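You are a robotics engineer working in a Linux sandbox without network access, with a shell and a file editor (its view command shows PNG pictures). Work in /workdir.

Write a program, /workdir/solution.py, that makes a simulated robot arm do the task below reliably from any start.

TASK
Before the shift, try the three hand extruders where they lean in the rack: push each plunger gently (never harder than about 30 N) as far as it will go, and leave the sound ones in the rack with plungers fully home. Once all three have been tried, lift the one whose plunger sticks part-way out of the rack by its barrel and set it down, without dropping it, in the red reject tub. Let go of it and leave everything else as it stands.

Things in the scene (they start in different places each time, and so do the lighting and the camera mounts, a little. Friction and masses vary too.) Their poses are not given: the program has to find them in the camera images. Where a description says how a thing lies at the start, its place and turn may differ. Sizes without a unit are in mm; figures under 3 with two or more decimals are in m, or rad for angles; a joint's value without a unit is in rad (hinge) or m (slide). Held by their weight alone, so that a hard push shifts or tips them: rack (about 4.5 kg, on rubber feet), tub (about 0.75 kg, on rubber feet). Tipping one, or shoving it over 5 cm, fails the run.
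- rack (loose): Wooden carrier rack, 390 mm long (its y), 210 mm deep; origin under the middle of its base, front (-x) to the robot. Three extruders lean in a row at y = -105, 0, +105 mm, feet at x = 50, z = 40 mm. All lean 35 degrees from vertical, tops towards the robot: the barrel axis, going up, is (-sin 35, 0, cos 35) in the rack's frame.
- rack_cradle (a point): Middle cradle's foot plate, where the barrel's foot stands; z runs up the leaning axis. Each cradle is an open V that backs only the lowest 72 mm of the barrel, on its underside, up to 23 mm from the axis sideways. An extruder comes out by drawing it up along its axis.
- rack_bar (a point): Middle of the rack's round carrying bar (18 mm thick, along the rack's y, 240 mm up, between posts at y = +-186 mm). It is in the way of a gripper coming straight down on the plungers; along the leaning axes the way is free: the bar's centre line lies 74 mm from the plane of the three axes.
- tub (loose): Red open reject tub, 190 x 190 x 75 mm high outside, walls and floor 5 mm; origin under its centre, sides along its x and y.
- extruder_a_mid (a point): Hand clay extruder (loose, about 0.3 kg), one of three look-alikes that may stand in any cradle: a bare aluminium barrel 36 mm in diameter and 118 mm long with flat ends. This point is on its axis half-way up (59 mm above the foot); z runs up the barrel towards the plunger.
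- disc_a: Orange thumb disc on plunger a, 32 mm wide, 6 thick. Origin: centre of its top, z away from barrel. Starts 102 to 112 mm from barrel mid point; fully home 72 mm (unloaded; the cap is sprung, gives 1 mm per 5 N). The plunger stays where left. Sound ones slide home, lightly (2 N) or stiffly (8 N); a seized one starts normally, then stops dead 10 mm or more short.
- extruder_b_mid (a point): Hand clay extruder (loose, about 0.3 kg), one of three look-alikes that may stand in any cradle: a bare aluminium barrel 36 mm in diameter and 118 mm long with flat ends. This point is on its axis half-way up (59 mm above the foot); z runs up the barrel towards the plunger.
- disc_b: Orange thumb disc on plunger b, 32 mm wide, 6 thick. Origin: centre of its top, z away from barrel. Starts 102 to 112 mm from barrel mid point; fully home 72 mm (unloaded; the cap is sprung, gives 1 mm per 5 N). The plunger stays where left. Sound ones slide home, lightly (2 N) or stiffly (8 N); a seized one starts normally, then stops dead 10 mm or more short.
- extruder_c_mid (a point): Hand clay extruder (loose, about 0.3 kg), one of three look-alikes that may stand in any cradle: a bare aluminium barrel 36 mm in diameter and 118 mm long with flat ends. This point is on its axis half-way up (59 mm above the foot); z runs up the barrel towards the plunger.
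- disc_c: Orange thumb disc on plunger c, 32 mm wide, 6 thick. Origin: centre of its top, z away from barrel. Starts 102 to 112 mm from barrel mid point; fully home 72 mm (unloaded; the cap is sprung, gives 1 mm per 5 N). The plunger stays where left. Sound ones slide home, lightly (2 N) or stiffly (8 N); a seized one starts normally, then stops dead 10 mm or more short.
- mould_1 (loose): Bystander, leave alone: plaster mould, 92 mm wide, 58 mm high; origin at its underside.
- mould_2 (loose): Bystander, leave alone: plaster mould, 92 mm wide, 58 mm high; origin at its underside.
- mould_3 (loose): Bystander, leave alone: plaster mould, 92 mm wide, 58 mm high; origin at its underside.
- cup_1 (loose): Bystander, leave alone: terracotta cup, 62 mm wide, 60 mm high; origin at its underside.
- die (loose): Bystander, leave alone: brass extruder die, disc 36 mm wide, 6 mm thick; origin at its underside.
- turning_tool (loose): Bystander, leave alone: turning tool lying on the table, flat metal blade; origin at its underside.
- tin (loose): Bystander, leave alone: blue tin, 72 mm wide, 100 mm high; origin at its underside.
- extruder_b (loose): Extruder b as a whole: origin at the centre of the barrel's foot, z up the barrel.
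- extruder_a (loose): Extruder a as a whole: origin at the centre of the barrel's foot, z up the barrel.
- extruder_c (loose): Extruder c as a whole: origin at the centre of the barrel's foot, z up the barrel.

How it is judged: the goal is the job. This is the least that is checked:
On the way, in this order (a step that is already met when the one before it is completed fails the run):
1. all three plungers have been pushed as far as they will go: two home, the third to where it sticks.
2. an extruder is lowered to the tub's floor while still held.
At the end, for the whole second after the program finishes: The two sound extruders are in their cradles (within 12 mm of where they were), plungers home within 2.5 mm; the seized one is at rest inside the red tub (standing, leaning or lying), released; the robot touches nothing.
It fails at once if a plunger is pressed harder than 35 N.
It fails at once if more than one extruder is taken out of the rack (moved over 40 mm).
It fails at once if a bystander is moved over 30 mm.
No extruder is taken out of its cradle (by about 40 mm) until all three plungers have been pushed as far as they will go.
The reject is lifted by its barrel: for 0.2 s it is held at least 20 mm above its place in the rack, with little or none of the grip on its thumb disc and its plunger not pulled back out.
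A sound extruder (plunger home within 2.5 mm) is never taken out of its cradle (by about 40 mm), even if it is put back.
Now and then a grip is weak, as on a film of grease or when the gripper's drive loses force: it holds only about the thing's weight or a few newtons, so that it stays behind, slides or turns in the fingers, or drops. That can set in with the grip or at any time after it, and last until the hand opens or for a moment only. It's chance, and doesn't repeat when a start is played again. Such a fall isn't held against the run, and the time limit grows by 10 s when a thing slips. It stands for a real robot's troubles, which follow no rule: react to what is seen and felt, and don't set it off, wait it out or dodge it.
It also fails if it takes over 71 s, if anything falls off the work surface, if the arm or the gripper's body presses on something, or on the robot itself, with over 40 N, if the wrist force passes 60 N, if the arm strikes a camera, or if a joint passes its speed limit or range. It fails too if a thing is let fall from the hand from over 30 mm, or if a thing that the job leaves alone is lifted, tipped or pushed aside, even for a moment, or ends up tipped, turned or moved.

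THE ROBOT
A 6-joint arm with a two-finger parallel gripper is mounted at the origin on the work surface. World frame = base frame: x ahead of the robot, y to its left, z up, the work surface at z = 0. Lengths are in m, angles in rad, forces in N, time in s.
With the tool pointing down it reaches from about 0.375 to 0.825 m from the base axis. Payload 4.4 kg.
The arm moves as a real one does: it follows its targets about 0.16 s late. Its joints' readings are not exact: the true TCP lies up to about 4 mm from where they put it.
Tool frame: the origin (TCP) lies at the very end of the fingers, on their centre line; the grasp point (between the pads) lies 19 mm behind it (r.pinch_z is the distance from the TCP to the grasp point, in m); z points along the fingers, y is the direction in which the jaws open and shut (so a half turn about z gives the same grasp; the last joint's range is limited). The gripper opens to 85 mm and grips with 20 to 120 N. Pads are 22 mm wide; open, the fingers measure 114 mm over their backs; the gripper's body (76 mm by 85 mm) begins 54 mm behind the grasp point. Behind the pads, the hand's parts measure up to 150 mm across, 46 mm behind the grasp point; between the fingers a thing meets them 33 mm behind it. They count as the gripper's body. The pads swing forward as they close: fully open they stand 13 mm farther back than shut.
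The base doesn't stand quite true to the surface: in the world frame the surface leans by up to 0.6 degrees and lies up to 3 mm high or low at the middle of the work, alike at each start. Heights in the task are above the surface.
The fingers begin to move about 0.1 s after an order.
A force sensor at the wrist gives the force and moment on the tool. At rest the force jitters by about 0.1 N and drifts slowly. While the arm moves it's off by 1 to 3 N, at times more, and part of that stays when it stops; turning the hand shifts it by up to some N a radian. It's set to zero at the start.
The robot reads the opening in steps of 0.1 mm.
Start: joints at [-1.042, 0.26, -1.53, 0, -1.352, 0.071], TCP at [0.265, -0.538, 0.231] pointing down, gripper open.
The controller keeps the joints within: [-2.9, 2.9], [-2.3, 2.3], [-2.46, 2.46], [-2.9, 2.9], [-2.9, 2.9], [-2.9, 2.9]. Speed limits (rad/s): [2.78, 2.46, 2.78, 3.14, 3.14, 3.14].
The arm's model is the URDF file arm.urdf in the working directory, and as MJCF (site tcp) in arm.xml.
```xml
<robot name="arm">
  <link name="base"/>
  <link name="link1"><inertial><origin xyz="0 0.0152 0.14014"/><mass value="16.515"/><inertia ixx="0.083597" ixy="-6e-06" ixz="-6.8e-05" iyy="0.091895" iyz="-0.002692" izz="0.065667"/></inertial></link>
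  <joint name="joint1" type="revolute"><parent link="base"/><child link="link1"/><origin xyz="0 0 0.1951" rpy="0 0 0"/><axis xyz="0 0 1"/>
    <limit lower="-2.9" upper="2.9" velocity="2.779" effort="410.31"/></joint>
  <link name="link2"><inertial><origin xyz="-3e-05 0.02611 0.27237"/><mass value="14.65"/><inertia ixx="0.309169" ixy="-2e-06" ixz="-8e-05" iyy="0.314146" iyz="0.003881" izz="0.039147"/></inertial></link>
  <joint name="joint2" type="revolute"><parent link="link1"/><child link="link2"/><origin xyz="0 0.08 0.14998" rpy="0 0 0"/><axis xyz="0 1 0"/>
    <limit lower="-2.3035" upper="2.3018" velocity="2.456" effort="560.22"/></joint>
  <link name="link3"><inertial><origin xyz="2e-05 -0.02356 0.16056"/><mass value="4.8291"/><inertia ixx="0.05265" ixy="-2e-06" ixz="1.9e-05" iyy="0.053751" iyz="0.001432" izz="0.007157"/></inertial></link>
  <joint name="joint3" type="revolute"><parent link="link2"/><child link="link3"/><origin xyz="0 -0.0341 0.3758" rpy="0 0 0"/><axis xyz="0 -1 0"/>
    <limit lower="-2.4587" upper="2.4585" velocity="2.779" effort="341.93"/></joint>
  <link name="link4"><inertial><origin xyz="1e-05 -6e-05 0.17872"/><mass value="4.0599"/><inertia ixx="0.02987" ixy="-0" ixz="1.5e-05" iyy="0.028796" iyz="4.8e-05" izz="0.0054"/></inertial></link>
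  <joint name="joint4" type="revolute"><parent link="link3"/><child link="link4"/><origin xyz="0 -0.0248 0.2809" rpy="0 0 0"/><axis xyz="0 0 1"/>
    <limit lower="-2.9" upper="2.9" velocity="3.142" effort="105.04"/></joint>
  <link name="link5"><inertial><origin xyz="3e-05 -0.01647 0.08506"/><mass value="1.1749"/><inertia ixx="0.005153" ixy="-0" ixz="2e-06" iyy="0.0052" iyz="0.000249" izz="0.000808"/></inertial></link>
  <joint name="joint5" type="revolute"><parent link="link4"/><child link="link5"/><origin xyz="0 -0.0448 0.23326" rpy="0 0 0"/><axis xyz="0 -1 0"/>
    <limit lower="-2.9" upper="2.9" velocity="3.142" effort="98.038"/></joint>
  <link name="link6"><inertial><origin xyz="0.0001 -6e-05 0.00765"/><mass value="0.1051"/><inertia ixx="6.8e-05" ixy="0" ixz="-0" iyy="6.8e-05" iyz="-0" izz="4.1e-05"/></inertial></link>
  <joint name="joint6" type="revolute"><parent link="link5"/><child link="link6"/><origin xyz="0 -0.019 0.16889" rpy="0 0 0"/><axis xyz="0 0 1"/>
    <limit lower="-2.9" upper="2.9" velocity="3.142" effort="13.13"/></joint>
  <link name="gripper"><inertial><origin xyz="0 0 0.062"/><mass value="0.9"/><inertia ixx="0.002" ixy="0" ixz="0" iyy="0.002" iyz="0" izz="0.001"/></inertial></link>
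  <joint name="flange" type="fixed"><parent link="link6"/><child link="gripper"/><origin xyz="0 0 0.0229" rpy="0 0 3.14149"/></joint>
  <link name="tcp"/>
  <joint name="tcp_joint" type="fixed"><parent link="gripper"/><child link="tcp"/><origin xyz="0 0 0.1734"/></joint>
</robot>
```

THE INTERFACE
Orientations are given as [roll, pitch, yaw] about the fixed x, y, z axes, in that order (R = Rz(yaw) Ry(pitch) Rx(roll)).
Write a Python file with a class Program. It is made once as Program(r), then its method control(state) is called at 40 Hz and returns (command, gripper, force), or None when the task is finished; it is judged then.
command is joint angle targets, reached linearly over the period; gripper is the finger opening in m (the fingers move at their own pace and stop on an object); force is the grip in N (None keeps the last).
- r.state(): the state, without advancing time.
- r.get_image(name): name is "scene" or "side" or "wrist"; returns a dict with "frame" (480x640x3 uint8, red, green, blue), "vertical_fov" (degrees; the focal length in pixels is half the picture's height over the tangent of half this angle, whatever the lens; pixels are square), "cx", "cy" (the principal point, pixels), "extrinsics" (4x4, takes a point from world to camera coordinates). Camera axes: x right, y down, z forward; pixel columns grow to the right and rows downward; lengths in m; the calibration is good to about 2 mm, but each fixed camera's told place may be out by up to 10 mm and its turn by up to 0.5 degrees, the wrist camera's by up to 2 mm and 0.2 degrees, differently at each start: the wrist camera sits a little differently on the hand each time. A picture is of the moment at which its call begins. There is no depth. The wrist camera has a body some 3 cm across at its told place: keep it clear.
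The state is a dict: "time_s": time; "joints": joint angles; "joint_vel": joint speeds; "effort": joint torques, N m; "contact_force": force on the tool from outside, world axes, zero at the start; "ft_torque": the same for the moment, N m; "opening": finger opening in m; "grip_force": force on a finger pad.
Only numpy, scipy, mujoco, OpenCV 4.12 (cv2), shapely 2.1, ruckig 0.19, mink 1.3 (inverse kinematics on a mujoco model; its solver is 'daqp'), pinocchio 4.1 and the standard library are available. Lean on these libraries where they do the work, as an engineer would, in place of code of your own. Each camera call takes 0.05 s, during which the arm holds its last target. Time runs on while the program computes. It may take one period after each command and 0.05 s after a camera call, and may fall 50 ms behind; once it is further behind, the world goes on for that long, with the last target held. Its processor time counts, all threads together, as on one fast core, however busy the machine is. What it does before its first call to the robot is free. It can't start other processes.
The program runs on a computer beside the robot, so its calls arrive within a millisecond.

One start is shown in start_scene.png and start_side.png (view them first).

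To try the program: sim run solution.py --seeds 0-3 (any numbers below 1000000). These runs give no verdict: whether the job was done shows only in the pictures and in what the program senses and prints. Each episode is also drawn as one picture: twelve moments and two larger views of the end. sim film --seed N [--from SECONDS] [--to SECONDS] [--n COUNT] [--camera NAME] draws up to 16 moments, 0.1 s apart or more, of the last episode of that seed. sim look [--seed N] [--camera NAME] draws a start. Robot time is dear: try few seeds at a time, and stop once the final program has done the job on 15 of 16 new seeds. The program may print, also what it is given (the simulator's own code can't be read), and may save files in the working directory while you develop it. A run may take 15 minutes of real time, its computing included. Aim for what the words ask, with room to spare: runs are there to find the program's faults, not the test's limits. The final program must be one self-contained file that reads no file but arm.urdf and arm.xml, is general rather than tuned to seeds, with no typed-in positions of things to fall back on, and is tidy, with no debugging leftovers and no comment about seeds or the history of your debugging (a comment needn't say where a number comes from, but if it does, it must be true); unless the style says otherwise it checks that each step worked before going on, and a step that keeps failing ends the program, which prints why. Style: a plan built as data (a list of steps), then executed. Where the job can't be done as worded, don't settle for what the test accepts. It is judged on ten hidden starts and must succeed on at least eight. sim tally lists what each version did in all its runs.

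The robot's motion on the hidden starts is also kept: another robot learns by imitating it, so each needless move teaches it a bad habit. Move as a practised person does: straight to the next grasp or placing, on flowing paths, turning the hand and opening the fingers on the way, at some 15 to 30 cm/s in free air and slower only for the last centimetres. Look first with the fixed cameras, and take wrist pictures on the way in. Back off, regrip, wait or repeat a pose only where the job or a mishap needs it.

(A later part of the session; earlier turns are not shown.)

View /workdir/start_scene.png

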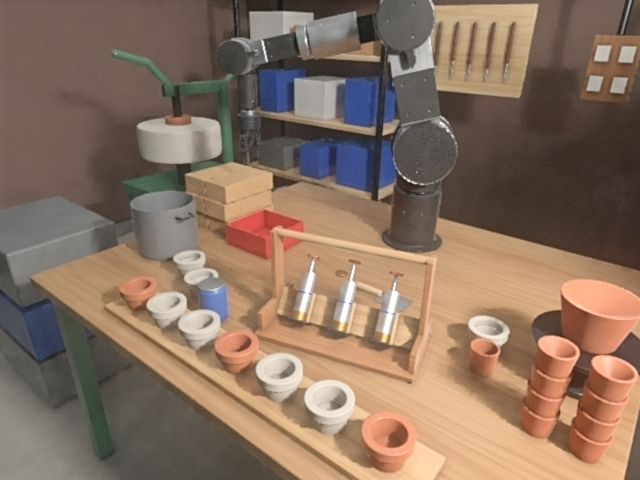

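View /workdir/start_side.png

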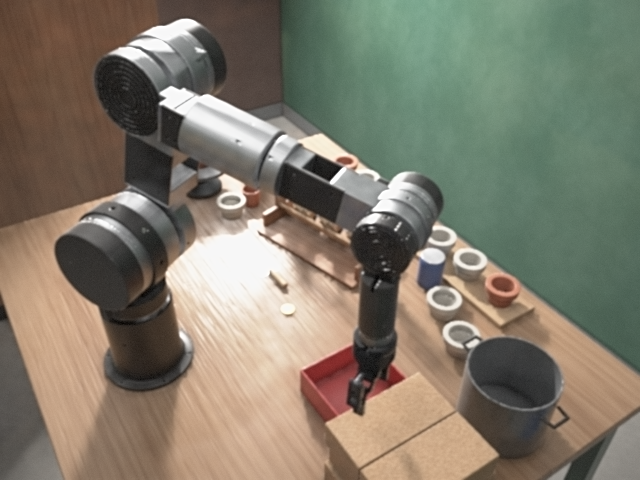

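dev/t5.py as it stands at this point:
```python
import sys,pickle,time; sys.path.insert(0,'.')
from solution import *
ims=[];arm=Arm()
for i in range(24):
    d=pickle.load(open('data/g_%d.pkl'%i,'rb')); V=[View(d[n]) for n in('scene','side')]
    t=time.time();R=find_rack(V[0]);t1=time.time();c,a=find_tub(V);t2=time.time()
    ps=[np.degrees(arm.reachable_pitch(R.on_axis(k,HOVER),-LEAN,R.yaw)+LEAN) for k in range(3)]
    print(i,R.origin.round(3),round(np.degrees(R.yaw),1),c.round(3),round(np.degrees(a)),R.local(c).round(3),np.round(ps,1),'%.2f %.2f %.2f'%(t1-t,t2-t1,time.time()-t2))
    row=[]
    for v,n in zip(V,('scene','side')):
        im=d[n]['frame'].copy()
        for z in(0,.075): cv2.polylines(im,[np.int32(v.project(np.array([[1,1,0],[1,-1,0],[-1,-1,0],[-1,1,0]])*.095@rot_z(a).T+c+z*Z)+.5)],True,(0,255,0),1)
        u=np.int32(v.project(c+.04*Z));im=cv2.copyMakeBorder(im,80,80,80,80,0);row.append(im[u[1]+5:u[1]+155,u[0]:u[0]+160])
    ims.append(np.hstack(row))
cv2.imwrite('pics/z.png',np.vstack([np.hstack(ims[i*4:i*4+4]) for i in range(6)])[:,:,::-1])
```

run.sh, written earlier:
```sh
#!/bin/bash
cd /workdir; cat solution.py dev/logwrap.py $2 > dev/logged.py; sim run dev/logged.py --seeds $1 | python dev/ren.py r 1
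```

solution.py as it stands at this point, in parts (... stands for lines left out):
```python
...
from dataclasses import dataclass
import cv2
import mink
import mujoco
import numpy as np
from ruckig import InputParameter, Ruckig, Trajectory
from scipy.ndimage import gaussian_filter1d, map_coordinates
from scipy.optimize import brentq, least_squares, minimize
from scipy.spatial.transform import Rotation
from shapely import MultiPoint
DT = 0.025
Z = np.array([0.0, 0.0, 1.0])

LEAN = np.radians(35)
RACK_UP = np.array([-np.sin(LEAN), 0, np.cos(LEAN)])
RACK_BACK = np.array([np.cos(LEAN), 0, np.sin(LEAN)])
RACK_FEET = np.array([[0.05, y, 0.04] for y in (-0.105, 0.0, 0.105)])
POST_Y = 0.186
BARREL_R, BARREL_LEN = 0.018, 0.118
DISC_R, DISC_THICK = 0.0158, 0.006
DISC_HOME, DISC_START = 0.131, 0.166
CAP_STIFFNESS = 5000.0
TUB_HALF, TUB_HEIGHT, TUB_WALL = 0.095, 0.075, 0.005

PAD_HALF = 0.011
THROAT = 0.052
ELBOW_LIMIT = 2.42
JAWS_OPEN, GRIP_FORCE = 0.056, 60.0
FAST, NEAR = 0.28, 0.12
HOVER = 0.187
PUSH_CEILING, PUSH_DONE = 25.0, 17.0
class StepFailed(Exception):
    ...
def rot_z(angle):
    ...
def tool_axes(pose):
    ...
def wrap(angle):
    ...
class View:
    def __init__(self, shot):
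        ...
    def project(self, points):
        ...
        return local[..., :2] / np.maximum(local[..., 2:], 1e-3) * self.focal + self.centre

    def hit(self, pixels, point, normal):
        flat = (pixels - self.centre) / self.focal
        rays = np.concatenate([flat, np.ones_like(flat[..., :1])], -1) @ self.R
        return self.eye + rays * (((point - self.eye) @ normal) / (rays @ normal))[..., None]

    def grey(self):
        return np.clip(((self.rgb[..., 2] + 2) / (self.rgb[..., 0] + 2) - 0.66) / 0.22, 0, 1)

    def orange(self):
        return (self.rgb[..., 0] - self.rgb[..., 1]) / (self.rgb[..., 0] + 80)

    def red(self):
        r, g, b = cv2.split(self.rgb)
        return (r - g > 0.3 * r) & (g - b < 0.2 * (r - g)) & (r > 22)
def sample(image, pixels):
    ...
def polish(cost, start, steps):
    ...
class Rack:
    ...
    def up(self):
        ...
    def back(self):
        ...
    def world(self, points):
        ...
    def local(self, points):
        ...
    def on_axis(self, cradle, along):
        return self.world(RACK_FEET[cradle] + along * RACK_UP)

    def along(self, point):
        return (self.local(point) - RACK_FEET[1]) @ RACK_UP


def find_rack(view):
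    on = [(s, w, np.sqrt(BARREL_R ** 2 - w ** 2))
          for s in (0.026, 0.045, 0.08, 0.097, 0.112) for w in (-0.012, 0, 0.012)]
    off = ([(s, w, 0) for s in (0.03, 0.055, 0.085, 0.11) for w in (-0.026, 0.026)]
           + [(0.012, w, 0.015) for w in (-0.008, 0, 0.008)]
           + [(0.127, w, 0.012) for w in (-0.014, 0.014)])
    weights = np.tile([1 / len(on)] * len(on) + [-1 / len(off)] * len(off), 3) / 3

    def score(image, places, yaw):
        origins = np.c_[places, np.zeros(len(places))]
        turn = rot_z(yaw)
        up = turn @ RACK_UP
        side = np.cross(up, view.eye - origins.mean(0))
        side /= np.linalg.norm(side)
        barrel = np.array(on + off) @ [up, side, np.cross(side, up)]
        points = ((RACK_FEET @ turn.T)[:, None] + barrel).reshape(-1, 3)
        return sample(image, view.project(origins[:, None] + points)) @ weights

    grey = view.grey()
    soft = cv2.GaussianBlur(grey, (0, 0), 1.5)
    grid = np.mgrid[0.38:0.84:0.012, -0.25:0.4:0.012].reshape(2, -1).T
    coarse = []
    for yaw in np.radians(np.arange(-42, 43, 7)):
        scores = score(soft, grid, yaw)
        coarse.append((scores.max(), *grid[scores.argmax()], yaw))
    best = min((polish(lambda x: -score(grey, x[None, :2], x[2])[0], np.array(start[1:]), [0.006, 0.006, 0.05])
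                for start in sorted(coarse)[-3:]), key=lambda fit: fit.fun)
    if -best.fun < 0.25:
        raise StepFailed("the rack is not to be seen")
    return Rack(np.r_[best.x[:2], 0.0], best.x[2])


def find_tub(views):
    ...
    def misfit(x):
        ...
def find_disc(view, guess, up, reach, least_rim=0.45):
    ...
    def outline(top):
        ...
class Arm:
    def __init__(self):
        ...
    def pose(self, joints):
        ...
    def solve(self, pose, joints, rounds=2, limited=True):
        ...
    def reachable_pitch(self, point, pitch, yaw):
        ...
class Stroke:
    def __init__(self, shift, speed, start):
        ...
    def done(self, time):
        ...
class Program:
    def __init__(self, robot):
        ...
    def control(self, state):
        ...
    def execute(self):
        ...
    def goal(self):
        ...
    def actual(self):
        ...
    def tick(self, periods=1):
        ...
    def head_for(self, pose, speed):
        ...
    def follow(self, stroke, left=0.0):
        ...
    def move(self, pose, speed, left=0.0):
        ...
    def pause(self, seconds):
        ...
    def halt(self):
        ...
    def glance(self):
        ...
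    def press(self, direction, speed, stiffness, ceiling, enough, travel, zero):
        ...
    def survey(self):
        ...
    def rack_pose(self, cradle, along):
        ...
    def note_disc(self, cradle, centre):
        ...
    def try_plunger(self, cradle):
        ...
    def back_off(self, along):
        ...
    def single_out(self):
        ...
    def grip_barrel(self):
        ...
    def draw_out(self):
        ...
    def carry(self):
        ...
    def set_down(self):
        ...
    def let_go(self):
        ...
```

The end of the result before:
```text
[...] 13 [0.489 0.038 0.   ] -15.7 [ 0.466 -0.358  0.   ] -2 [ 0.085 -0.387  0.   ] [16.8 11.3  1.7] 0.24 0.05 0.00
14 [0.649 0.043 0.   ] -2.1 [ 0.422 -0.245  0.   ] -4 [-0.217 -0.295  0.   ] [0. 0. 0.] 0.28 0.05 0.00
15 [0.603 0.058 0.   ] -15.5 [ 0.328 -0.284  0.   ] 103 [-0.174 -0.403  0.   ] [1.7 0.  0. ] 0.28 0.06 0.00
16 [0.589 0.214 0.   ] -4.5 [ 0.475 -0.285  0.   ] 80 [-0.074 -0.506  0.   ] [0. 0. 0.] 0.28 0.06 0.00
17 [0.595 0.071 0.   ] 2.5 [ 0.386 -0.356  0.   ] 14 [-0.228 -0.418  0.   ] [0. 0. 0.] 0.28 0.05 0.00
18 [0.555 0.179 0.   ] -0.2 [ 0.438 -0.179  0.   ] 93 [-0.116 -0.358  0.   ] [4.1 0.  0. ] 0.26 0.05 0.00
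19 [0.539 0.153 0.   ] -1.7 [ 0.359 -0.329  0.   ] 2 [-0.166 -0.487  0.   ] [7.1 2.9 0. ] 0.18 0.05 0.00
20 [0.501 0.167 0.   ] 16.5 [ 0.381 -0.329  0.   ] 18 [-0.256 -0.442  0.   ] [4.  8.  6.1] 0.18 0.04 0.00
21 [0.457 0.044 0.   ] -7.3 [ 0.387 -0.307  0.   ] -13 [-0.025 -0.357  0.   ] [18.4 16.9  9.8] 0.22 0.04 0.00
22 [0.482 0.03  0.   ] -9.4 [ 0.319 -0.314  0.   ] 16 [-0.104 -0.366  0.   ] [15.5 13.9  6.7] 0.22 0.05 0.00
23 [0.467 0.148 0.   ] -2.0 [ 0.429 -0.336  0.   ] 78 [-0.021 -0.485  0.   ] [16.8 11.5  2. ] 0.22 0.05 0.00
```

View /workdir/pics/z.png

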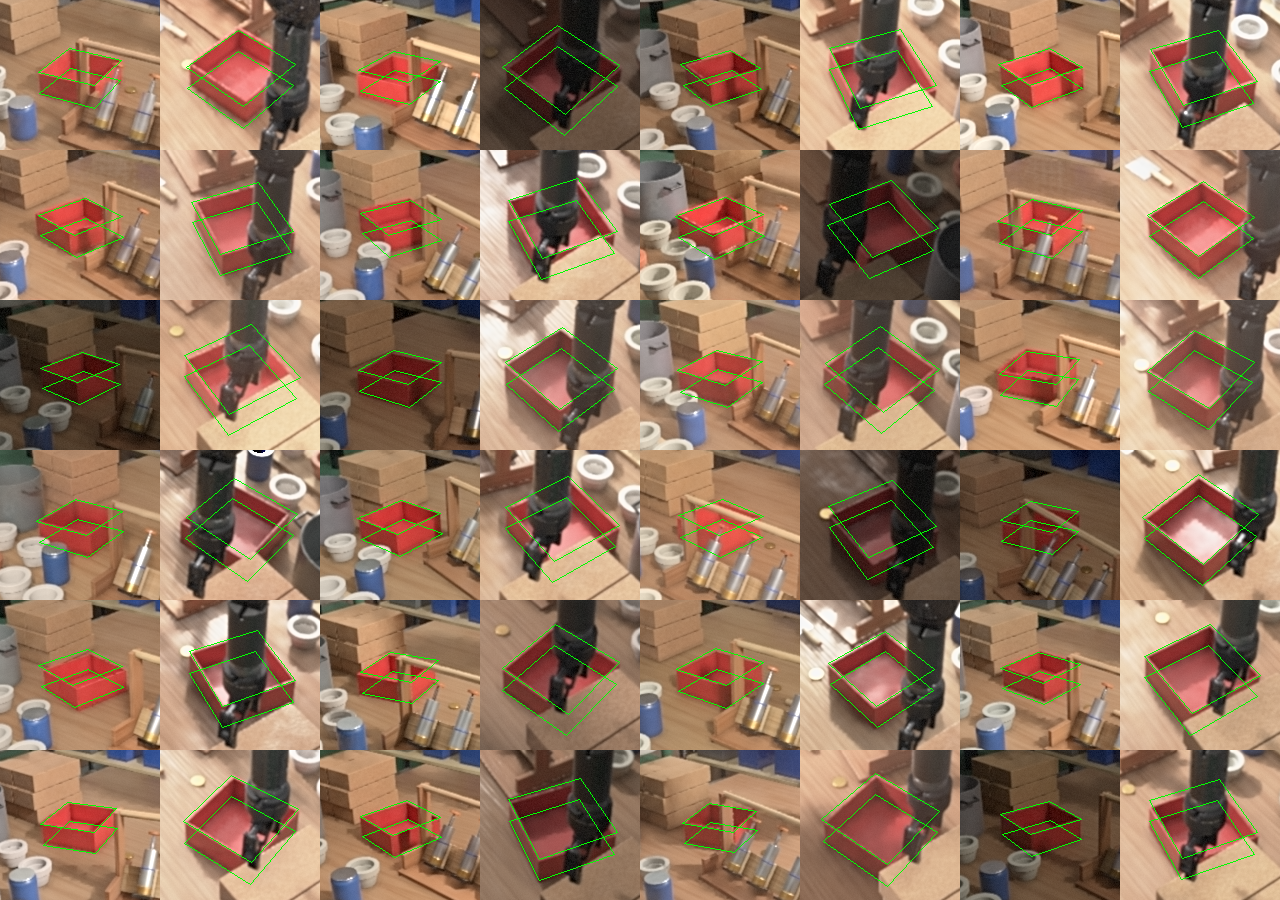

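```bash
cd /workdir; cat > dev/t6.py <<'E'
import sys,pickle,time; sys.path.insert(0,'.')
from solution import *
np.set_printoptions(precision=2,suppress=True,linewidth=220)
S=np.arange(-.01,.18,.003);P=[];ims=[]
for i in range(24):
    d=pickle.load(open('data/g_%d.pkl'%i,'rb')); v=View(d['scene']);R=find_rack(v)
    r,g,b=cv2.split(v.rgb+8);blue=(b-r)/(b+r);yel=(2*g-r-b)/(r+g+b)
    side=np.cross(R.up,v.eye-R.origin);side/=np.linalg.norm(side);fr=np.cross(side,R.up)
    pts=np.array([[R.on_axis(k,s)+w*side+fr*np.sqrt(.018**2-w*w) for s in S] for k in range(3) for w in(-.012,0,.012)])
    P.append([sample(f,v.project(pts)).mean(0) for f in(blue,yel,v.orange())])
    print(i,S[P[-1][0].argmax()].round(3),S[P[-1][1].argmax()].round(3),end=' | ')
    if i in(21,6,4,23):
        u=np.int32(v.project(R.on_axis(1,.08)));c=np.s_[u[1]-50:u[1]+50,u[0]-70:u[0]+70]
        hp=blue-cv2.GaussianBlur(blue,(0,0),2)
        ims.append(np.hstack([d['scene']['frame'][c][...,::-1]]+[cv2.applyColorMap(np.uint8(np.clip(z[c],0,1)*255),cv2.COLORMAP_JET) for z in(blue*1.5+.6,hp*10,yel*5+.3)]))
print();print(np.c_[S*1000,np.mean(P,0).T*10].T)
cv2.imwrite('pics/z.png',cv2.resize(np.vstack(ims),None,fx=3,fy=3))
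E
python dev/t6.py
```

View /workdir/pics/z.png

```text
0 0.065 0.008 | 1 0.065 0.011 | 2 0.062 0.008 | 3 0.065 0.008 | 4 0.062 0.005 | 5 0.065 0.008 | 6 0.062 0.011 | 7 0.065 0.011 | 8 0.065 0.011 | 9 0.062 0.005 | 10 0.062 0.008 | 11 0.065 0.008 | 12 0.068 0.011 | 13 0.065 0.008 | 14 0.065 0.008 | 15 0.062 0.005 | 16 0.065 0.008 | 17 0.065 0.011 | 18 0.065 0.008 | 19 0.065 0.008 | 20 0.065 0.008 | 21 0.059 0.002 | 22 0.062 0.008 | 23 0.062 0.008 | 
[[-10.    -7.    -4.    -1.     2.     5.     8.    11.    14.    17.    20.    23.    26.    29.    32.    35.    38.    41.    44.    47.    50.    53.    56.    59.    62.    65.    68.    71.    74.    77.    80.
   83.    86.    89.    92.    95.    98.   101.   104.   107.   110.   113.   116.   119.   122.   125.   128.   131.   134.   137.   140.   143.   146.   149.   152.   155.   158.   161.   164.   167.   170.   173.
  176.   179.  ]
 [ -2.76  -2.77  -2.81  -2.97  -3.21  -3.42  -3.48  -3.28  -2.81  -2.2   -1.67  -1.26  -1.    -0.87  -0.82  -0.8   -0.79  -0.78  -0.77  -0.76  -0.72  -0.63  -0.48  -0.3   -0.15  -0.12  -0.25  -0.46  -0.63  -0.73  -0.77
   -0.78  -0.77  -0.77  -0.77  -0.77  -0.78  -0.79  -0.83  -0.91  -1.05  -1.28  -1.57  -1.83  -2.    -2.07  -2.11  -2.12  -2.12  -2.13  -2.16  -2.23  -2.34  -2.54  -2.77  -2.94  -3.01  -3.02  -2.98  -2.87  -2.75  -2.64
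   -2.55  -2.51]
 [ -0.19  -0.04   0.09   0.18   0.25   0.3    0.32   0.3    0.24   0.16   0.08   0.02  -0.01  -0.03  -0.03  -0.03  -0.04  -0.04  -0.04  -0.05  -0.06  -0.1   -0.16  -0.24  -0.32  -0.33  -0.27  -0.2   -0.14  -0.11  -0.09
   -0.09  -0.09  -0.09  -0.09  -0.09  -0.1   -0.1   -0.11  -0.12  -0.14  -0.17  -0.21  -0.25  -0.27  -0.28  -0.29  -0.29  -0.29  -0.29  -0.3   -0.32  -0.35  -0.4   -0.46  -0.51  -0.53  -0.53  -0.51  -0.46  -0.41  -0.35
   -0.3   -0.25]
 [  1.24   1.22   1.26   1.33   1.41   1.47   1.47   1.42   1.28   1.09   0.89   0.72   0.61   0.55   0.52   0.51   0.51   0.5    0.5    0.5    0.49   0.47   0.44   0.4    0.37   0.37   0.4    0.46   0.51   0.53   0.55
    0.55   0.55   0.55   0.55   0.55   0.56   0.57   0.6    0.66   0.75   0.9    1.08   1.24   1.34   1.38   1.4    1.41   1.41   1.42   1.44   1.48   1.56   1.68   1.83   1.96   2.02   2.03   1.98   1.88   1.77   1.67
    1.58   1.53]]
```

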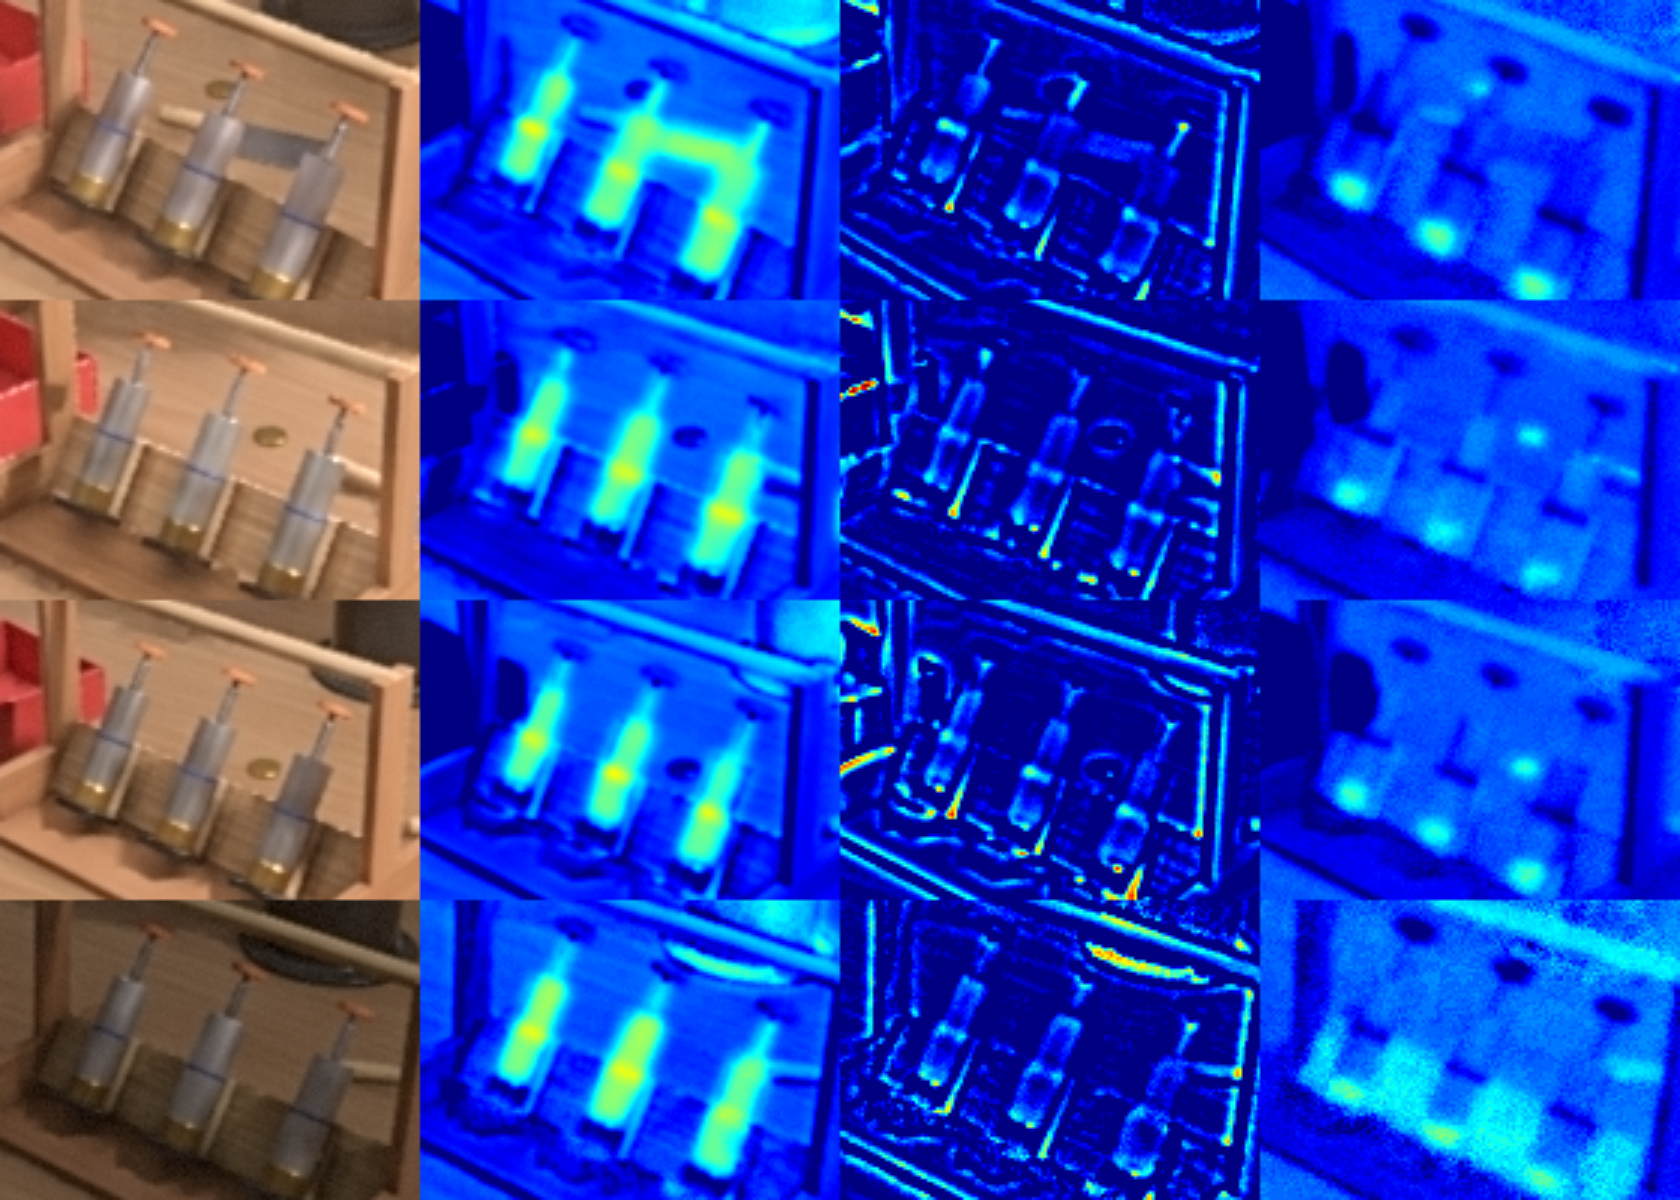

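```bash
cd /workdir; python - <<'E'
s=open('solution.py').read()
a=s.index("    def grey(self)");b=s.index("    def orange(self)")
s=s[:a]+'''    def cool(self):
        """About 0 on wood and brass, 1 on bare aluminium and more on blue."""
        r, _, b = cv2.split(self.rgb + 8)
        return np.clip(1 + 3.5 * (b - r) / (b + r), -0.4, 1.4)

'''+s[b:]
a=s.index("def find_rack");b=s.index("    def score(image")
s=s[:a]+'''def barrel_pattern():
    """Points (along, sideways, towards the camera) on and round a barrel, and weights for View.cool there."""
    def skin(*alongs):
        return [(s, w, np.sqrt(BARREL_R ** 2 - w ** 2)) for s in alongs for w in (-0.011, 0, 0.011)]

    beside = [(s, w, 0) for s in (0.03, 0.055, 0.085, 0.11) for w in (-0.027, 0.027)]
    beyond = [(0.128, w, 0.012) for w in (-0.014, 0.014)]
    groups = [(skin(0.026, 0.04, 0.09, 0.108), 1.0), (beside + beyond, -0.7), (skin(BRASS_AT), -0.3),
              (skin(RING_AT), 0.7), (skin(RING_AT - 0.011, RING_AT + 0.011), -0.7)]
    return (np.vstack([points for points, _ in groups]),
            np.concatenate([[weight / len(points)] * len(points) for points, weight in groups]))


def find_rack(view):
    pattern, weights = barrel_pattern()
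    weights = np.tile(weights, 3) / 3

'''+s[b:]
s=s.replace("np.array(on + off) @","pattern @").replace("grey = view.grey()","cool = view.cool()").replace("GaussianBlur(grey","GaussianBlur(cool").replace("score(grey","score(cool")
s=s.replace("DISC_R, DISC_THICK","BRASS_AT, RING_AT = 0.009, 0.064\nDISC_R, DISC_THICK",1)
s=s.replace("    if -best.fun < 0.25:","    print('rack score',-best.fun)\n    if -best.fun < 0.25:")
open('solution.py','w').write(s)
E
python dev/t5.py | cut -c1-45 | paste - -; sed -i "/rack score/d" solution.py; dev/run.sh 13,14,21
```

```text
rack score 0.803428599435008	0 [0.529 0.144 0.   ] 9.4 [ 0.42  -0.178  0. 
rack score 0.8366093966447644	1 [0.524 0.027 0.   ] -0.7 [ 0.407 -0.337  0.
rack score 0.8144959937294736	2 [0.533 0.069 0.   ] -7.4 [ 0.467 -0.343  0.
rack score 0.8269731605932528	3 [0.46  0.136 0.   ] 6.9 [ 0.491 -0.301  0. 
rack score 0.774219745235621	4 [0.517 0.143 0.   ] -7.7 [ 0.43  -0.221  0.
rack score 0.9627234300391542	5 [0.611 0.09  0.   ] -11.0 [ 0.464 -0.339  0
rack score 0.7538711168831731	6 [0.585 0.017 0.   ] 1.0 [ 0.568 -0.333  0. 
rack score 1.007630863636732	7 [0.563 0.115 0.   ] 6.7 [ 0.38  -0.161  0. 
rack score 0.8675340974910389	8 [0.518 0.103 0.   ] 4.0 [ 0.405 -0.376  0. 
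rack score 0.890581497988767	9 [0.469 0.219 0.   ] 19.1 [ 0.416 -0.245  0.
rack score 0.7422136796700457	10 [0.543 0.063 0.   ] -6.4 [ 0.485 -0.325  0
rack score 0.899551341813575	11 [0.486 0.139 0.   ] 2.6 [ 0.414 -0.215  0.
rack score 0.8823242180054595	12 [0.629 0.127 0.   ] 5.2 [ 0.534 -0.333  0.
rack score 0.8235077851407953	13 [0.489 0.037 0.   ] -14.4 [ 0.466 -0.358  
rack score 0.9250411883255261	14 [0.65  0.043 0.   ] -0.8 [ 0.422 -0.245  0
rack score 1.0117707847948703	15 [0.606 0.058 0.   ] -14.5 [ 0.328 -0.284  
rack score 0.8894690836950515	16 [0.589 0.213 0.   ] -2.6 [ 0.475 -0.285  0
rack score 0.88842910780054	17 [0.595 0.072 0.   ] 3.2 [ 0.386 -0.356  0.
rack score 0.8783759158637582	18 [0.555 0.18  0.   ] 1.4 [ 0.438 -0.179  0.
rack score 0.8755425587852693	19 [0.538 0.153 0.   ] -0.5 [ 0.359 -0.329  0
rack score 0.8541963581363154	20 [0.502 0.168 0.   ] 17.6 [ 0.381 -0.329  0
rack score 0.7660367434339909	21 [0.466 0.044 0.   ] -4.9 [ 0.387 -0.307  0
rack score 0.8066039671231474	22 [0.486 0.032 0.   ] -8.2 [ 0.319 -0.314  0
rack score 0.8240848152065235	23 [0.469 0.151 0.   ] -2.8 [ 0.429 -0.336  0
seed 13: ran (21.09 s, 0.19 s of it while the program computed)
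  peaks (forces smoothed over 0.04 s; joint_speed as a share of its limit): {'wrist_N': 29.21, 'joint_speed': 0.39}
  printed:
    0 top 0.16988297645813458 stop 0.12862634899851558 tilt 16.436697591017428
    1 top 0.1608544427855673 stop 0.14017478650954257 tilt 11.42722216558139
    2 top 0.16744073485160563 stop 0.13033430626905426 tilt 2.33410848001134
    heights [0.12778838 0.14114973 0.13033431] yaw -15.444081895848585
    floor 7.431236774354279 -0.000628239395604269
seed 14: ran (20.94 s, 0.22 s of it while the program computed)
  peaks (forces smoothed over 0.04 s; joint_speed as a share of its limit): {'wrist_N': 42.61, 'joint_speed': 0.44}
  printed:
    0 top 0.16190181090465358 stop 0.12921146842888825 tilt 0.0
    1 top 0.1678231503739197 stop 0.1408005626741681 tilt 0.0
    2 top 0.16369122013481202 stop 0.13065944731727364 tilt 0.0
    heights [0.12917994 0.14144248 0.13065945] yaw -1.9863144436522178
    floor 8.184430803600737 -0.0005201979367997715
seed 21: ran (20.51 s, 0.21 s of it while the program computed)
  peaks (forces smoothed over 0.04 s; joint_speed as a share of its limit): {'wrist_N': 27.79, 'joint_speed': 0.44}
  printed:
    0 top 0.16262460714160046 stop 0.1298675009856 tilt 16.113826657912167
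    1 top 0.1587624229847783 stop 0.1395147106205104 tilt 16.23505584622064
    2 top 0.16604545366690965 stop 0.1289725288735556 tilt 9.907922358712113
    heights [0.12872612 0.1404646  0.12897253] yaw -5.616630217792174
    floor 7.879483804640184 -0.0003386230357823126
seed 13 drawn, picture: /workdir/pics/film_32_13.png
seed 14 drawn, picture: /workdir/pics/film_32_14.png
seed 21 drawn, picture: /workdir/pics/film_32_21.png
3 run
```

View /workdir/pics/film_32_13.png

```bash
cd /workdir; python -c "import matplotlib" ; cat > dev/plot.py <<'E'
import sys,pickle; sys.path.insert(0,'.')
from solution import *
arm=Arm();out=[];pics=[]
for s in sys.argv[1:]:
    D=pickle.load(open('data/r_%s.pkl'%s,'rb'));L=D['log'][:-1];R=Rack(*D['rack'])
    t=np.array([l[0]['time_s'] for l in L]);F=np.array([l[0]['contact_force'] for l in L]);P=np.array([arm.pose(l[0]['joints']) for l in L])
    sp=np.r_[0,np.linalg.norm(np.diff(P[:,:3],axis=0),axis=1)/np.diff(t)]
    W=1900;H=330;im=np.full((H,W,3),255,np.uint8);X=t/t[-1]*(W-10)
    def line(y,c): cv2.polylines(im,[np.int32(np.c_[X,H-80-y*5]*8)],False,c,1,cv2.LINE_AA,3)
    for y in range(-10,50,10): line(t*0+y,(220,220,220))
    for k in range(int(t[-1])+1): cv2.putText(im,str(k),(int(k/t[-1]*(W-10)),H-5),0,.4,(0,0,0))
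    for i in range(1,len(L)):
        if L[i][2]!=L[i-1][2]: cv2.line(im,(int(X[i]),0),(int(X[i]),H),(200,200,200));cv2.putText(im,str(L[i][2]),(int(X[i]),12+12*(i%3)),0,.4,(0,0,0))
    line(F@R.up,(0,0,255));line(F@R.back,(0,160,0));line(F@rot_z(R.yaw)[:,1],(255,0,0));line(sp*100,(0,0,0))
    line(np.array([l[0]['opening'] for l in L])*500,(200,0,200));line(np.array([l[0]['grip_force'] for l in L])/2,(0,180,220))
    cv2.putText(im,s,(5,15),0,.6,(0,0,0));out.append(im)
    w=[p[1]['frame'] for p in D['pics'] if p[0]=='wrist'][-4:];pics.append(np.hstack(w))
cv2.imwrite('pics/plot.png',np.vstack(out));cv2.imwrite('pics/z.png',cv2.resize(np.vstack(pics),None,fx=.75,fy=.75,interpolation=cv2.INTER_AREA)[:,:,::-1])
E
python dev/plot.py 13 14 21
```

View /workdir/pics/plot.png

View /workdir/pics/z.png

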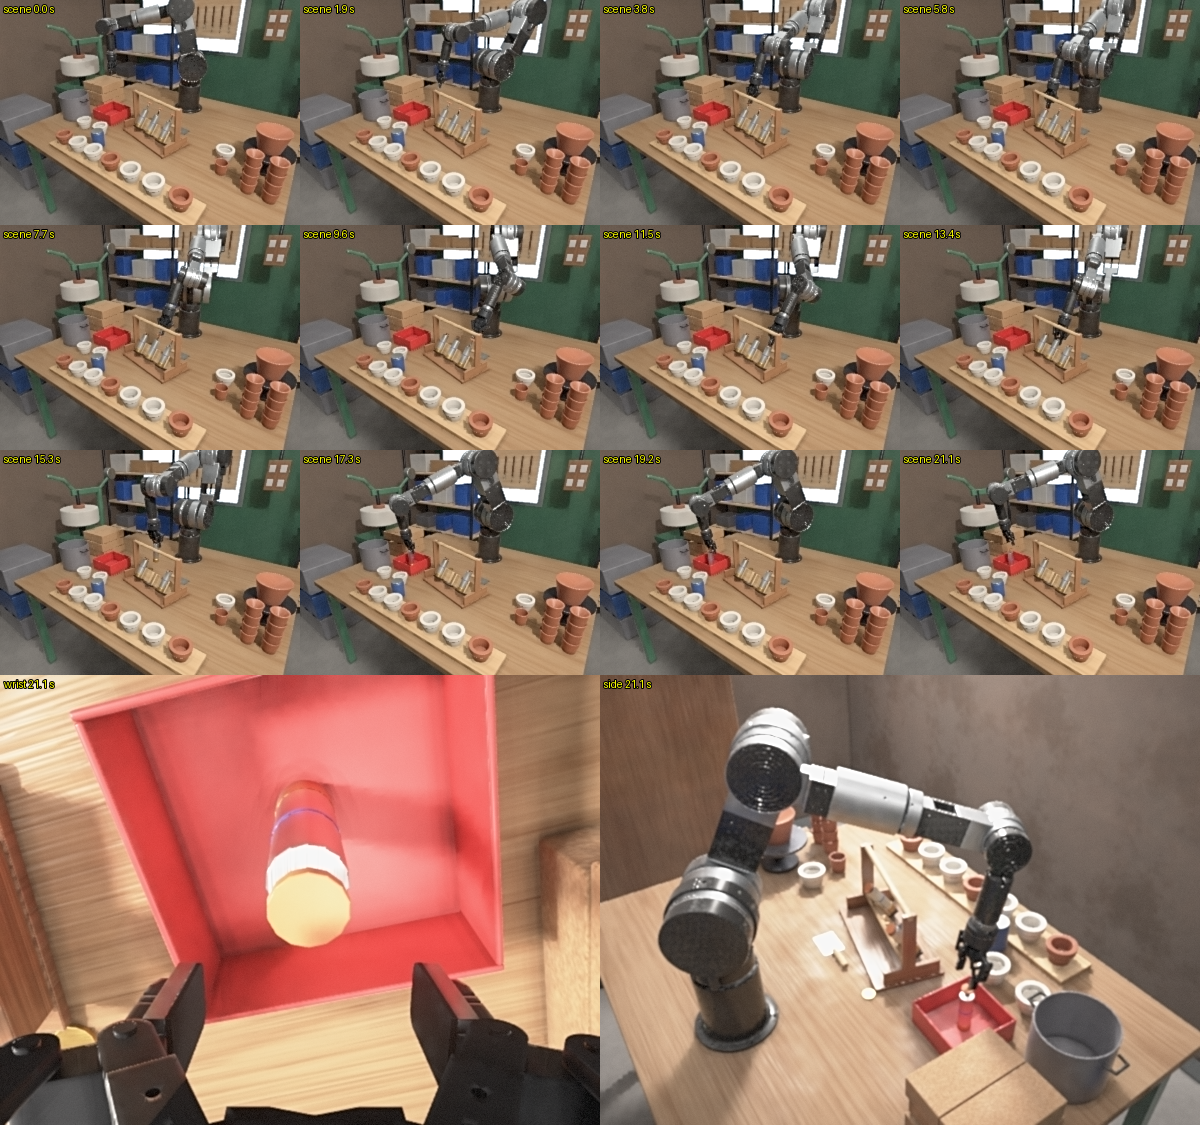

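```text
Traceback (most recent call last):
  File "<string>", line 1, in <module>
    import matplotlib
ModuleNotFoundError: No module named 'matplotlib'
```

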